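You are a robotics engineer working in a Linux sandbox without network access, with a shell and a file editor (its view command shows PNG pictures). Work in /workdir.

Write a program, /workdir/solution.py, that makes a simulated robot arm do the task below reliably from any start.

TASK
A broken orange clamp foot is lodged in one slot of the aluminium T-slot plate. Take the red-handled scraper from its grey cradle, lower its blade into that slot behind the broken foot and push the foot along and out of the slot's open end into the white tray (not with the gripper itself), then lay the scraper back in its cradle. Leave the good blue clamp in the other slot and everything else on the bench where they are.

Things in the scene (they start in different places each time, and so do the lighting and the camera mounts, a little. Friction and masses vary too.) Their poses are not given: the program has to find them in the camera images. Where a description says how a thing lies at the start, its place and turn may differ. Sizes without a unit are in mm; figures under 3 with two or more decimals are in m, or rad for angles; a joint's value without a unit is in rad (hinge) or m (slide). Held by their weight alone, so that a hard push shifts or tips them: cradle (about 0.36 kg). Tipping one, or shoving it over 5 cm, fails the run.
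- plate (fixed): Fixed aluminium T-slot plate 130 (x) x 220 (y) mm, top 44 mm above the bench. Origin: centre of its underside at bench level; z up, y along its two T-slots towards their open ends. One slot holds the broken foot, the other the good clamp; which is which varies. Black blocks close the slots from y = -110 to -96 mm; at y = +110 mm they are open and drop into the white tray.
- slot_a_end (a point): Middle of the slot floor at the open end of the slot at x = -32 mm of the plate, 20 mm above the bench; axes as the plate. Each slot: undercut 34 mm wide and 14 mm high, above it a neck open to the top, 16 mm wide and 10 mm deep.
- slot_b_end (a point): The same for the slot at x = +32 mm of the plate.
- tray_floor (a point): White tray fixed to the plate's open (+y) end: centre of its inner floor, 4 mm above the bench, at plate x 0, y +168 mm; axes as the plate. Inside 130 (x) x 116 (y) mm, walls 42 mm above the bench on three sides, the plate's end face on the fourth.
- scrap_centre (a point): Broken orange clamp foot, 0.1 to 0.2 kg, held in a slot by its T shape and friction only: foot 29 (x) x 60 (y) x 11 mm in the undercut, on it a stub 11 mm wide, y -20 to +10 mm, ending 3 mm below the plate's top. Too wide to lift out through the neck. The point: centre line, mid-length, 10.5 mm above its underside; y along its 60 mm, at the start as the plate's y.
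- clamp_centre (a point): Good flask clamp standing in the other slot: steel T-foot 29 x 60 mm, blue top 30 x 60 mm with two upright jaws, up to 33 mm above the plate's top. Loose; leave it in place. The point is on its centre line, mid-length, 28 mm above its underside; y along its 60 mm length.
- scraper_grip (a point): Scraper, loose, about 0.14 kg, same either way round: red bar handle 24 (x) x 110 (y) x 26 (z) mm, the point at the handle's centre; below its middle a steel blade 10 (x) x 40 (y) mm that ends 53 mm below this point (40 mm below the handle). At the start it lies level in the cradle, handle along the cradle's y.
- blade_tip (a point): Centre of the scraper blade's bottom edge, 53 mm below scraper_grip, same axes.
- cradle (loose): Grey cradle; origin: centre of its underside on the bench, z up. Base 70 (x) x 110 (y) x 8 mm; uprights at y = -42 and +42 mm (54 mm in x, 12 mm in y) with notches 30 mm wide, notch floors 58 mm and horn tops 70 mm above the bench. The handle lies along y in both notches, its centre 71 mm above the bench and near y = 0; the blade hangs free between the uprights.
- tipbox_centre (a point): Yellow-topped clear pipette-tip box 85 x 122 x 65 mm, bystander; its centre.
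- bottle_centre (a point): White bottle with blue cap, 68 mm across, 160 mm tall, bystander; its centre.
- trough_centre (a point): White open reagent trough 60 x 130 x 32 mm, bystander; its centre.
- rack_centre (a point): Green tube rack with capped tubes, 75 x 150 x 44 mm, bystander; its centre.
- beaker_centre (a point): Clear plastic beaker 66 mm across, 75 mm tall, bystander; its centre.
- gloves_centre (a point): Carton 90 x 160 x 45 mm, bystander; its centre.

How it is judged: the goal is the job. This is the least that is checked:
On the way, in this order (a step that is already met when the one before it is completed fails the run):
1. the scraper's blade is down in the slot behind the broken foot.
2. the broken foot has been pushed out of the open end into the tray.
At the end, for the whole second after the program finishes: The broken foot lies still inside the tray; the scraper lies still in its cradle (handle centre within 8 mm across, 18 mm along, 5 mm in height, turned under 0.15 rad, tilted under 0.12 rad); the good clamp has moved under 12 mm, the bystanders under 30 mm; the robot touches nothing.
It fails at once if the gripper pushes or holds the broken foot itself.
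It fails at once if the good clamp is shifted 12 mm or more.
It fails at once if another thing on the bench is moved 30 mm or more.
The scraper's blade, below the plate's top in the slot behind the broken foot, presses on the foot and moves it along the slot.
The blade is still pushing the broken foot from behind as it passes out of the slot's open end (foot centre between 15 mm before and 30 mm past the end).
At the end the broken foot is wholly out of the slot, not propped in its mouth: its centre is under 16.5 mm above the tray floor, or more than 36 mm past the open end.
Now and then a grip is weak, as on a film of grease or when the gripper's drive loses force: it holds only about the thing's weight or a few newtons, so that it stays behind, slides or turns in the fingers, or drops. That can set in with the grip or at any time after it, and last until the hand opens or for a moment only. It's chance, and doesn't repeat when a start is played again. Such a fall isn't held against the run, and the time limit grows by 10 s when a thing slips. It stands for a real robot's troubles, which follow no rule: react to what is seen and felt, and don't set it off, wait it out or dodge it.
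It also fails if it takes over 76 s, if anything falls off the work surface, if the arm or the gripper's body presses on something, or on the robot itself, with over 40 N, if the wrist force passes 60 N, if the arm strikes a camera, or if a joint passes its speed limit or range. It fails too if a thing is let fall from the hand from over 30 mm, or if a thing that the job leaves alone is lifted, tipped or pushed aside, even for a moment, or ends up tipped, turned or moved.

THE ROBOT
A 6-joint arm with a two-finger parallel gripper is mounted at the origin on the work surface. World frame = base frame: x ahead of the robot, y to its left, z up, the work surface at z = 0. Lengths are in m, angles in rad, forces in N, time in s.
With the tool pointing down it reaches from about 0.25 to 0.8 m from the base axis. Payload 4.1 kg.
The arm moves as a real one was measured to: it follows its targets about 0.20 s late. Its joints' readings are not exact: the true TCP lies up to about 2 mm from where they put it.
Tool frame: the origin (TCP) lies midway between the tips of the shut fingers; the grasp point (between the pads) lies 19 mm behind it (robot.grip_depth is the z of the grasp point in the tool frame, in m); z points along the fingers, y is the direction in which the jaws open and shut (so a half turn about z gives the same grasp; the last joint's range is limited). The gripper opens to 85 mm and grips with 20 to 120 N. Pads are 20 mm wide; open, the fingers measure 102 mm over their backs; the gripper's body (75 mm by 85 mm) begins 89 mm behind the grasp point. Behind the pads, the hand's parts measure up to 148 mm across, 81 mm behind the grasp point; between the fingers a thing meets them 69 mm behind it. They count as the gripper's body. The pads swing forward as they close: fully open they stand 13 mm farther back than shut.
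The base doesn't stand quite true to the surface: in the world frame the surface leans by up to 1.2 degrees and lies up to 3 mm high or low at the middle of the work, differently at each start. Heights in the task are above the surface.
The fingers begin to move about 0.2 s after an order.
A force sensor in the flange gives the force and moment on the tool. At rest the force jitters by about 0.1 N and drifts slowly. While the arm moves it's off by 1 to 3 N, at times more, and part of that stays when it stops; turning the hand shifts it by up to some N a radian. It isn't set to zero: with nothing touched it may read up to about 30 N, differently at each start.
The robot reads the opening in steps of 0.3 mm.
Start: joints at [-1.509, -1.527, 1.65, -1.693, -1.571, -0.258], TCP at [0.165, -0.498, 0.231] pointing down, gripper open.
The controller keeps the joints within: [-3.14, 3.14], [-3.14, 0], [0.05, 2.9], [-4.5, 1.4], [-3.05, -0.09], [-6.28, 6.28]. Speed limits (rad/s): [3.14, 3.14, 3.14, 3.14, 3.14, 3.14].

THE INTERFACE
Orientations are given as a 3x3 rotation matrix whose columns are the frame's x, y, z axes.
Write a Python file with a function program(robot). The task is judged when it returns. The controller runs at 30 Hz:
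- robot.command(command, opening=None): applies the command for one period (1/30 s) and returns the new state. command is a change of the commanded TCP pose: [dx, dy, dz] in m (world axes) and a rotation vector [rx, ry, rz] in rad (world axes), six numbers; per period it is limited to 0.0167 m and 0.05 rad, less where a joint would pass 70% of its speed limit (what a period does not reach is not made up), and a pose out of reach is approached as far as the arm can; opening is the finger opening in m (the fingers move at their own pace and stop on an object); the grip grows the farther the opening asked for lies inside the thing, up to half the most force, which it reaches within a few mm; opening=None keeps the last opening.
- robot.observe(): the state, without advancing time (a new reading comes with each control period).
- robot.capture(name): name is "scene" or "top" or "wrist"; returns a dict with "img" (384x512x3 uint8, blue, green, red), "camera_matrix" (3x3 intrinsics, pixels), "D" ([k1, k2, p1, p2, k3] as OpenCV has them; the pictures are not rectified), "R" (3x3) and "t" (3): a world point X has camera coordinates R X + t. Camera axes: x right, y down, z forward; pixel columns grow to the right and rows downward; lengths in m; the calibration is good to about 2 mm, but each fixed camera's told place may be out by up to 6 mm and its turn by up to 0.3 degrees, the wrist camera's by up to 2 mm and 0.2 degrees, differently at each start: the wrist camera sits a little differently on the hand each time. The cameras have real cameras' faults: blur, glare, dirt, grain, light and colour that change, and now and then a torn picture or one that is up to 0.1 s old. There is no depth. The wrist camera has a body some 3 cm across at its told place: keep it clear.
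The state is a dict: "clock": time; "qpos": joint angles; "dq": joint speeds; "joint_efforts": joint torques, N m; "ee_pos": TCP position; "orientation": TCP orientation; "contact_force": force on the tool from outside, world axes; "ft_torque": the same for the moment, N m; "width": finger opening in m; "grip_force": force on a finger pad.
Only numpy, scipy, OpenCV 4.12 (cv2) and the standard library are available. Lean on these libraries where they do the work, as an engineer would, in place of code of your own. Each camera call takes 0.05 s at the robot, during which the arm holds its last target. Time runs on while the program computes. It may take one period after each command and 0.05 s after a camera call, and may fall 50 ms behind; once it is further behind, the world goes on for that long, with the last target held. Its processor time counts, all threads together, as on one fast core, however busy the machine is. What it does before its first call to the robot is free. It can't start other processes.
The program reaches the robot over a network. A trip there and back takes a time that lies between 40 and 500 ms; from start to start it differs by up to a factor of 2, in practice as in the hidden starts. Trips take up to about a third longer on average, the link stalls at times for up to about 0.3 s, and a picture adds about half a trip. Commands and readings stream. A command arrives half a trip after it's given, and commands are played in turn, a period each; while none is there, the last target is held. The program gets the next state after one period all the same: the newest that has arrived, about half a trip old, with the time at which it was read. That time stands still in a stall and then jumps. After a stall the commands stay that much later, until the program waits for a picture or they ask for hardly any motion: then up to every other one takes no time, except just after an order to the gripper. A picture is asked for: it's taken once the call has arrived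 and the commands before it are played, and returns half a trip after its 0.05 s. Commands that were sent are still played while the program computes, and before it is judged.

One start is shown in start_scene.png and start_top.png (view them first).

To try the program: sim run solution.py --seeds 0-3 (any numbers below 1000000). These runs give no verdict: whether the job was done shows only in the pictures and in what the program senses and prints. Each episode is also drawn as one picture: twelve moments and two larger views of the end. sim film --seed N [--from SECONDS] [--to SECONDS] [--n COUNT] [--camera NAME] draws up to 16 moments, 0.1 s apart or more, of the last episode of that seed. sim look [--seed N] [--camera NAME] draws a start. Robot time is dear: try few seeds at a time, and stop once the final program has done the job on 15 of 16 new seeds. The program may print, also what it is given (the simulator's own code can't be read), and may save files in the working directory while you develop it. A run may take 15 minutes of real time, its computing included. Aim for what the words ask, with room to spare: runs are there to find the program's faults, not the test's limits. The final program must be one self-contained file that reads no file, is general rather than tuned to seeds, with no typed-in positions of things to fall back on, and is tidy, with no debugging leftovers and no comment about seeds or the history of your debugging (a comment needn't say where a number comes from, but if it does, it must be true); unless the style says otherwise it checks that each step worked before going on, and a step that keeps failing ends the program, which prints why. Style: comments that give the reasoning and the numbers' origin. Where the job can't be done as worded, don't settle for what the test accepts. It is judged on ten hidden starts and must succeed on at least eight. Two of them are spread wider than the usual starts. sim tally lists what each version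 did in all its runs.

View /workdir/start_scene.png

View /workdir/start_top.png

```bash
cd /workdir; ls -la; sim --help; nproc; python3 -c "import numpy,scipy,cv2;print(numpy.__version__,scipy.__version__,cv2.__version__)"
```

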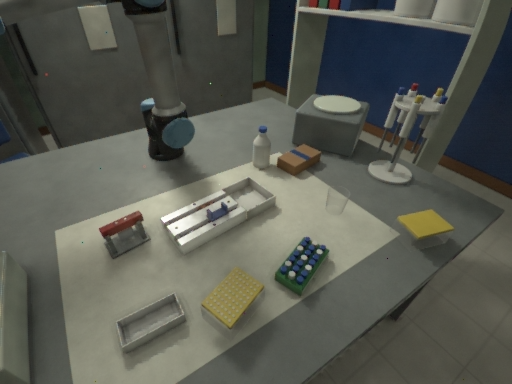

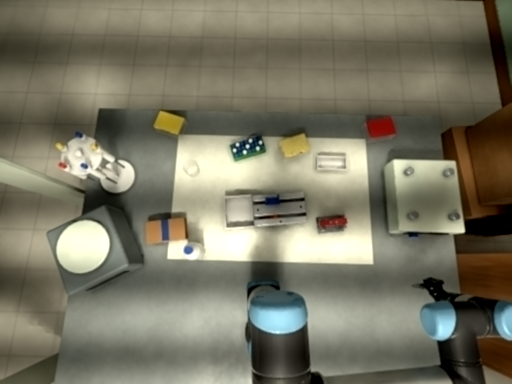

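```text
total 452
drwxr-xr-x  3 agent agent   4096 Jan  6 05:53 .
drwxr-xr-x 23 root  root    4096 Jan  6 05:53 ..
drwxr-xr-x  2 agent agent   4096 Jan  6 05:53 pics
-rw-r--r--  1 agent agent 228039 Jan  1  1970 start_scene.png
-rw-r--r--  1 agent agent 220956 Jan  1  1970 start_top.png
usage: sim [-h] {run,look,film,tally} ...

positional arguments:
  {run,look,film,tally}

options:
  -h, --help            show this help message and exit
4
2.3.5 1.16.1 4.12.0
```

```bash
cd /workdir; for c in run look film tally; do sim $c --help; done; ls pics; sim look --seed 1 --camera wrist; sim look --seed 1 --camera top; ls pics
```

```text
usage: sim run [-h] [--seeds SEEDS] [--film] program

positional arguments:
  program

options:
  -h, --help     show this help message and exit
  --seeds SEEDS
  --film
usage: sim look [-h] [--seed SEED] [--camera CAMERA]

options:
  -h, --help       show this help message and exit
  --seed SEED
  --camera CAMERA
usage: sim film [-h] [--seed SEED] [--from START] [--to STOP] [--n N]
                [--camera CAMERA]

options:
  -h, --help       show this help message and exit
  --seed SEED
  --from START
  --to STOP
  --n N
  --camera CAMERA
usage: sim tally [-h] [program]

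positional arguments:
  program

options:
  -h, --help  show this help message and exit
picture: /workdir/pics/look_1.png
picture: /workdir/pics/look_2.png
look_1.png
look_2.png
```

View /workdir/pics/look_1.png

View /workdir/pics/look_2.png

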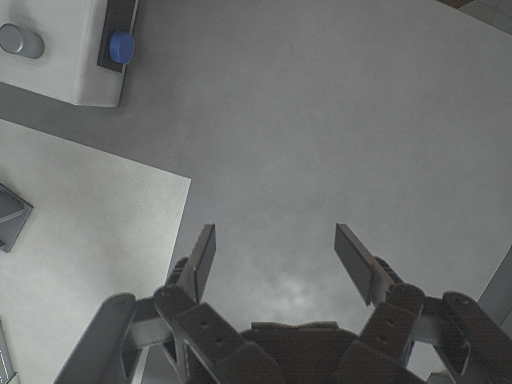

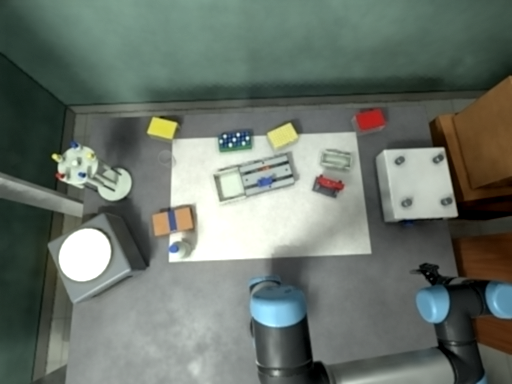

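```bash
cd /workdir; mkdir -p data; cat > probe.py <<'E'
import numpy as np, pickle, time, os
def program(robot):
    d={n:robot.capture(n) for n in("top","scene","wrist")}
    s=robot.observe(); d['s']=s
    np.set_printoptions(precision=4,suppress=True)
    print(s, robot.grip_depth, dir(robot))
    for n in("top","scene","wrist"):
        c=d[n]; print(n,{k:v for k,v in c.items() if k!='img'}, -c['R'].T@c['t'])
    c=d['wrist'];R=s['orientation']
    print('cam in tool',R.T@(-c['R'].T@c['t']-s['ee_pos']),R.T@c['R'].T)
    pickle.dump(d,open('data/p_%d.pk'%(time.time()*1000),'wb'))
E
time sim run probe.py --seeds 0; for i in 2 3 4 5 6 7 8 9 10 11 12 13; do sim look --seed $i --camera top; done; ls pics data
```

```text
seed 0: ran (2.49 s)
  peaks (forces smoothed over 0.04 s; joint_speed as a share of its limit): {'wrist_N': 0.03, 'joint_speed': 0.0}
  printed:
    {'clock': 1.0417, 'qpos': array([-1.5091, -1.5271,  1.6496, -1.6932, -1.5708, -0.2581]), 'dq': array([ 0.0005, -0.002 ,  0.0001,  0.002 ,  0.0001,  0.0006]), 'joint_efforts': array([ -0.1808, -24.3923, -23.0066,  -2.5321,  -0.0093,   0.0031]), 'ee_pos': array([ 0.165 , -0.4984,  0.2312]), 'orientation': array([[ 0.3144, -0.9493, -0.    ],
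           [-0.9493, -0.3144,  0.0001],
           [-0.0001, -0.    , -1.    ]]), 'contact_force': array([ 2.7331,  4.6148, -7.5379]), 'ft_torque': array([ 0.1567, -0.0197,  0.0509]), 'grip_force': 0.0, 'width': 0.08554199999999999} -0.0188 ['Unreachable', '__class__', '__delattr__', '__dict__', '__dir__', '__doc__', '__eq__', '__format__', '__ge__', '__getattribute__', '__getstate__', '__gt__', '__hash__', '__init__', '__init_subclass__', '__le__', '__lt__', '__module__', '__ne__', '__new__', '__reduce__', '__reduce_ex__', '__repr__', '__setattr__', '__sizeof__', '__str__', '__subclasshook__', '__weakref__', 'capture', 'command', 'grip_depth', 'observe']
    top {'camera_matrix': array([[279.7547,   0.    , 256.5773],
           [  0.    , 279.584 , 195.4253],
           [  0.    ,   0.    ,   1.    ]]), 'D': array([0., 0., 0., 0., 0.]), 'R': array([[-0.025 , -0.9996, -0.0133],
           [-0.9765,  0.0272, -0.214 ],
           [ 0.2143,  0.0077, -0.9767]]), 't': array([0.0336, 0.5263, 1.1067])} [0.2776 0.0108 1.194 ]
    scene {'camera_matrix': array([[260.016,   0.   , 237.668],
           [  0.   , 258.56 , 196.78 ],
           [  0.   ,   0.   ,   1.   ]]), 'D': array([ 0.021, -0.033,  0.   ,  0.   ,  0.   ]), 'R': array([[ 0.4756,  0.8796,  0.0131],
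           [ 0.5956, -0.311 , -0.7406],
           [-0.6474,  0.3601, -0.6718]]), 't': array([-0.2734, -0.24  ,  1.1322])} [ 1.0059 -0.2418  0.5865]
    wrist {'camera_matrix': array([[266.9867,   0.    , 255.5   ],
           [  0.    , 270.7733, 191.5   ],
           [  0.    ,   0.    ,   1.    ]]), 'D': array([-0.0428, -0.001 ,  0.    ,  0.    ,  0.    ]), 'R': array([[-0.9492, -0.3147, -0.0004],
           [-0.3033,  0.9145,  0.2678],
           [-0.0839,  0.2543, -0.9635]]), 't': array([0.0152, 0.4728, 0.5662])} [ 0.2053 -0.5716  0.419 ]
    cam in tool [ 0.0821 -0.0152 -0.1878] [[ 0.0003 -0.9635 -0.2677]
     [ 1.      0.0004 -0.0003]
     [ 0.0004 -0.2677  0.9635]]
1 run
picture: /workdir/pics/look_3.png
picture: /workdir/pics/look_4.png
picture: /workdir/pics/look_5.png
picture: /workdir/pics/look_6.png
picture: /workdir/pics/look_7.png
picture: /workdir/pics/look_8.png
picture: /workdir/pics/look_9.png
picture: /workdir/pics/look_10.png
picture: /workdir/pics/look_11.png
picture: /workdir/pics/look_12.png
picture: /workdir/pics/look_13.png
picture: /workdir/pics/look_14.png
data:
p_1799214875377.pk

pics:
look_1.png
look_10.png
look_11.png
look_12.png
look_13.png
look_14.png
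look_2.png
look_3.png
look_4.png
look_5.png
look_6.png
look_7.png
look_8.png
look_9.png

real	0m5.523s
user	0m0.044s
sys	0m0.004s
```

```bash
cd /workdir; python3 -c "
import cv2,numpy as np
I=[cv2.resize(cv2.imread('pics/look_%d.png'%i)[80:300,130:430],None,fx=1.7,fy=1.7,interpolation=cv2.INTER_CUBIC) for i in range(3,15)]
cv2.imwrite('m.png',np.vstack([np.hstack(I[i:i+3]) for i in range(0,12,3)]))"; ls -R . | head -40
```

View /workdir/m.png

```text
.:
data
m.png
pics
probe.py
start_scene.png
start_top.png

./data:
p_1799214875377.pk

./pics:
look_1.png
look_10.png
look_11.png
look_12.png
look_13.png
look_14.png
look_2.png
look_3.png
look_4.png
look_5.png
look_6.png
look_7.png
look_8.png
look_9.png
```

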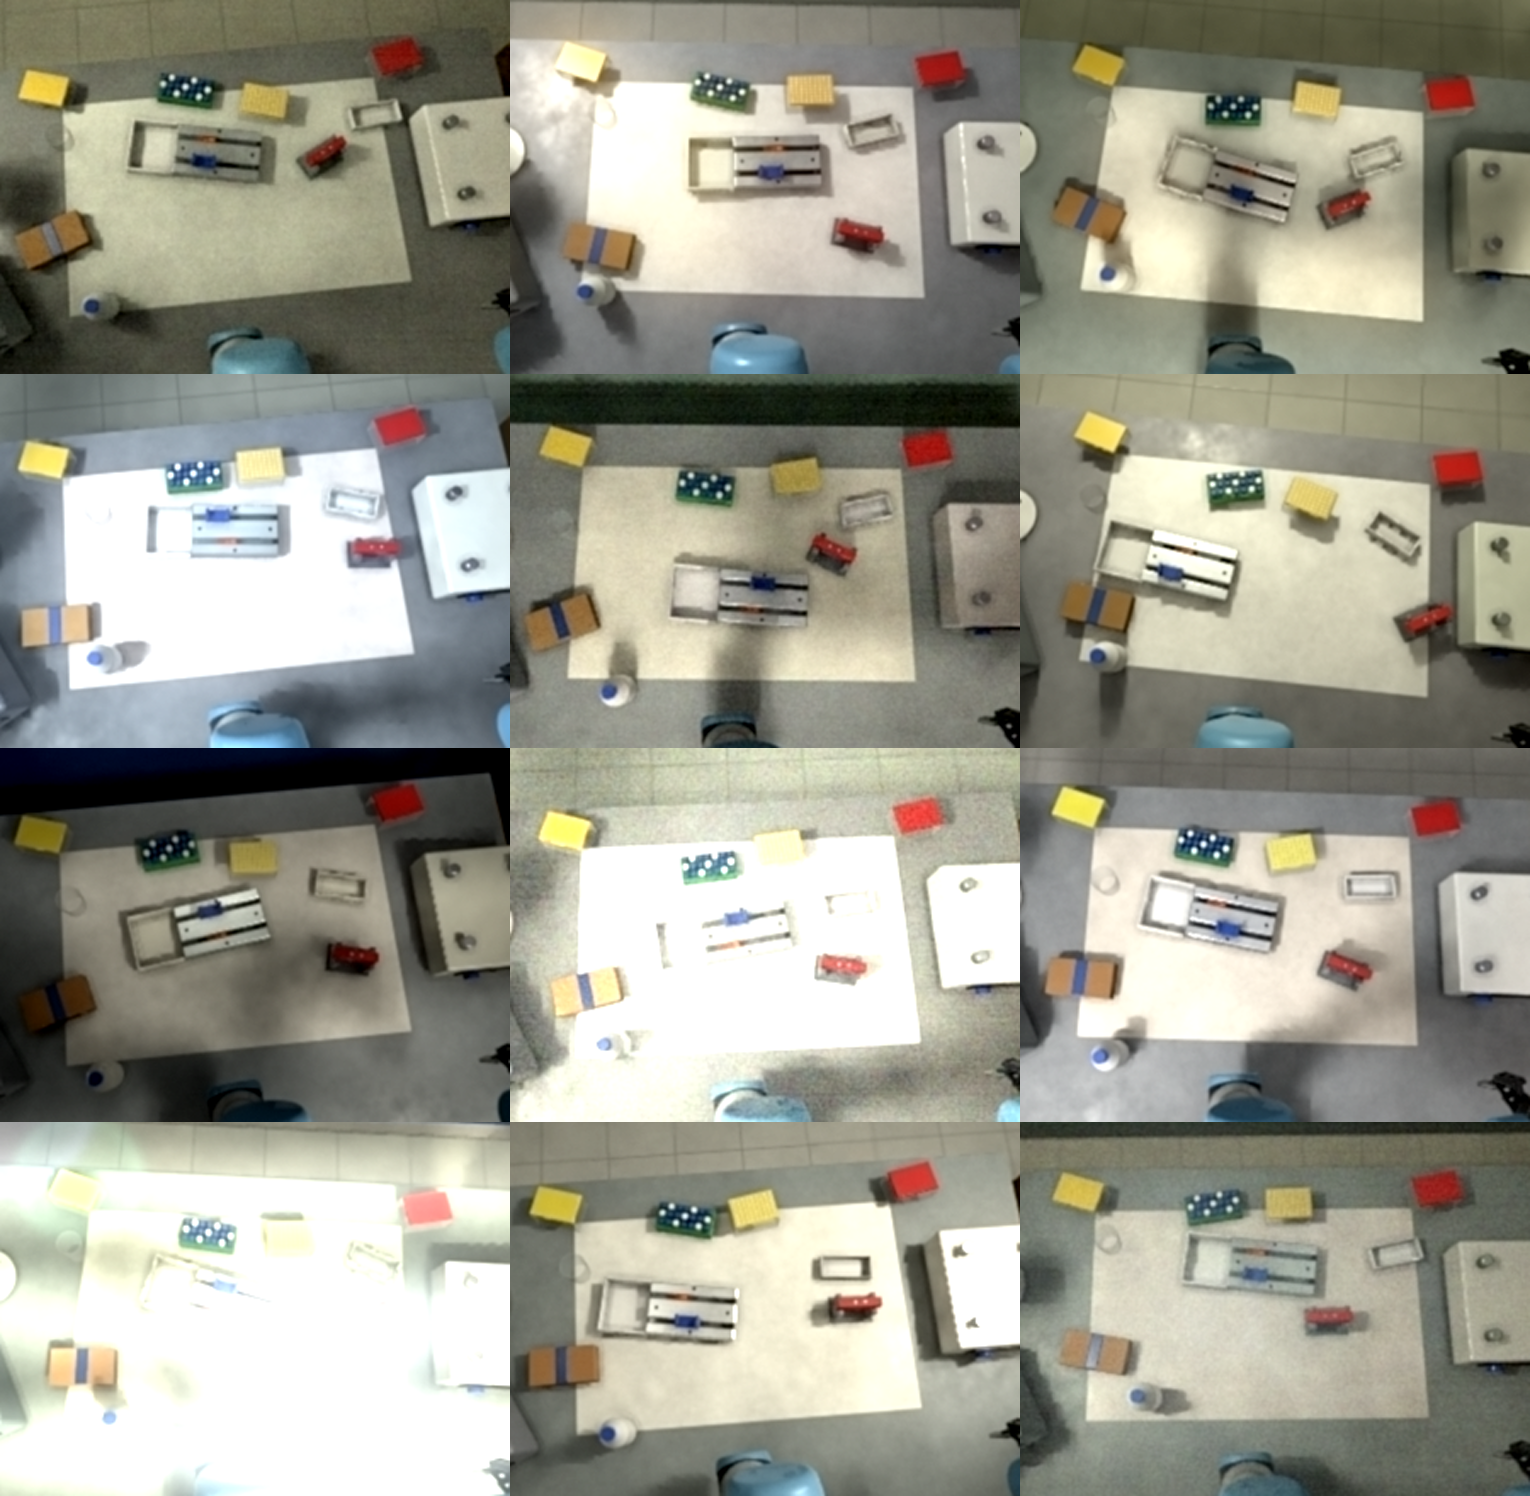

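```bash
cd /workdir; cat > probe.py <<'E'
import numpy as np, pickle, time, os, cv2
from scipy.spatial.transform import Rotation as Ro
def down(yaw):
    c,s=np.cos(yaw),np.sin(yaw)
    return np.array([[c,s,0],[s,-c,0],[0,0,-1.]])
def program(robot):
    d={n:robot.capture(n) for n in("top","scene")}
    s=robot.observe(); P=[s['ee_pos'].copy(),s['orientation'].copy()]; log=[]; views=[]
    def move(p,R,v=0.35):
        dp=np.array(p)-P[0]; rv=Ro.from_matrix(R@P[1].T).as_rotvec()
        n=int(max(np.linalg.norm(dp)/v*1.57,np.linalg.norm(rv)/1.4*1.57,0.4)*30)+1
        u=np.diff(0.5-0.5*np.cos(np.linspace(0,np.pi,n+1)))
        for a in u:
            s=robot.command(np.r_[dp*a,rv*a]);P[0]=P[0]+dp*a; log.append((P[0],s))
        P[1]=R
        for i in range(14):
            s=robot.command(np.zeros(6)); log.append((P[0],s))
        t=s['clock'];c=robot.capture('wrist');s=robot.command(np.zeros(6));views.append((c,s))
        print(round(t,2),round(s['clock'],2),np.round((s['ee_pos']-P[0])*1e3,2),np.round(s['contact_force'],1))
    move([0.45,-0.08,0.36],down(0),0.45)
    move([0.47,0.05,0.16],down(0))
    move([0.51,0.08,0.16],down(-np.pi/2))
    move([0.49,-0.25,0.17],down(-np.pi/2))
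    d['views']=views;d['log']=log
    pickle.dump(d,open('data/a_%d.pk'%(time.time()*1000),'wb'))
E
rm data/*; for s in 11 9 5 8; do sim run probe.py --seeds $s; mv data/a_* data/A$s.pk; done
python3 -c "
import cv2,numpy as np,pickle
R=[]
for s in (11,9,5,8):
    d=pickle.load(open('data/A%d.pk'%s,'rb'));R.append(np.hstack([c['img'] for c,_ in d['views']]))
cv2.imwrite('m.png',np.vstack(R))"
```

View /workdir/m.png

```text
seed 11: ran (11.32 s)
  peaks (forces smoothed over 0.04 s; joint_speed as a share of its limit): {'wrist_N': 1.66, 'joint_speed': 0.45}
  printed:
    2.79 3.08 [-0.02 -0.06  0.01] [-1.   3.3 -2.9]
    4.67 4.98 [-0.02 -0.18  0.28] [-1.1  3.8 -2.8]
    7.22 7.54 [0.01 0.   0.01] [-5.3  2.3 -2.4]
    9.5 9.86 [0.01 0.04 0.01] [-5.2  3.9 -2.5]
seed 11 drawn, picture: /workdir/pics/film_2_11.png
1 run
seed 9: ran (12.3 s)
  peaks (forces smoothed over 0.04 s; joint_speed as a share of its limit): {'wrist_N': 1.04, 'joint_speed': 0.45}
  printed:
    3.03 3.55 [-0.02 -0.02 -0.01] [-3.8  1.8 -4.7]
    5.12 5.57 [ 0.01 -0.01  0.04] [-3.9  1.6 -3.7]
    7.81 8.28 [-0.    0.01  0.  ] [-3.3 -3.3 -3.8]
    10.26 10.72 [ 0.    0.04 -0.  ] [-3.1 -2.7 -4.1]
seed 9 drawn, picture: /workdir/pics/film_3_9.png
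1 run
seed 5: ran (11.29 s)
  peaks (forces smoothed over 0.04 s; joint_speed as a share of its limit): {'wrist_N': 1.18, 'joint_speed': 0.45}
  printed:
    2.83 3.13 [-0.03 -0.06 -0.  ] [-1.7 -8.9 -1.6]
    4.71 5.03 [ 0.01 -0.06  0.08] [-1.1 -9.  -1. ]
    7.25 7.57 [-0.01 -0.01  0.  ] [ 1.5 -6.4 -1.5]
    9.52 9.85 [0.01 0.08 0.  ] [ 2.6 -5.  -0.6]
seed 5 drawn, picture: /workdir/pics/film_4_5.png
1 run
seed 8: ran (11.98 s)
  peaks (forces smoothed over 0.04 s; joint_speed as a share of its limit): {'wrist_N': 2.02, 'joint_speed': 0.44}
  printed:
    3.01 3.42 [-0.12 -0.19 -0.07] [ 7.7 -0.2  4.2]
    4.98 5.4 [-0.01 -0.03  0.03] [ 8.  -0.1  4.9]
    7.65 8.07 [-0.   -0.   -0.02] [-1.6  2.   4.3]
    10.04 10.46 [-0.01  0.04 -0.02] [-2.3  1.9  4.5]
seed 8 drawn, picture: /workdir/pics/film_5_8.png
1 run
```

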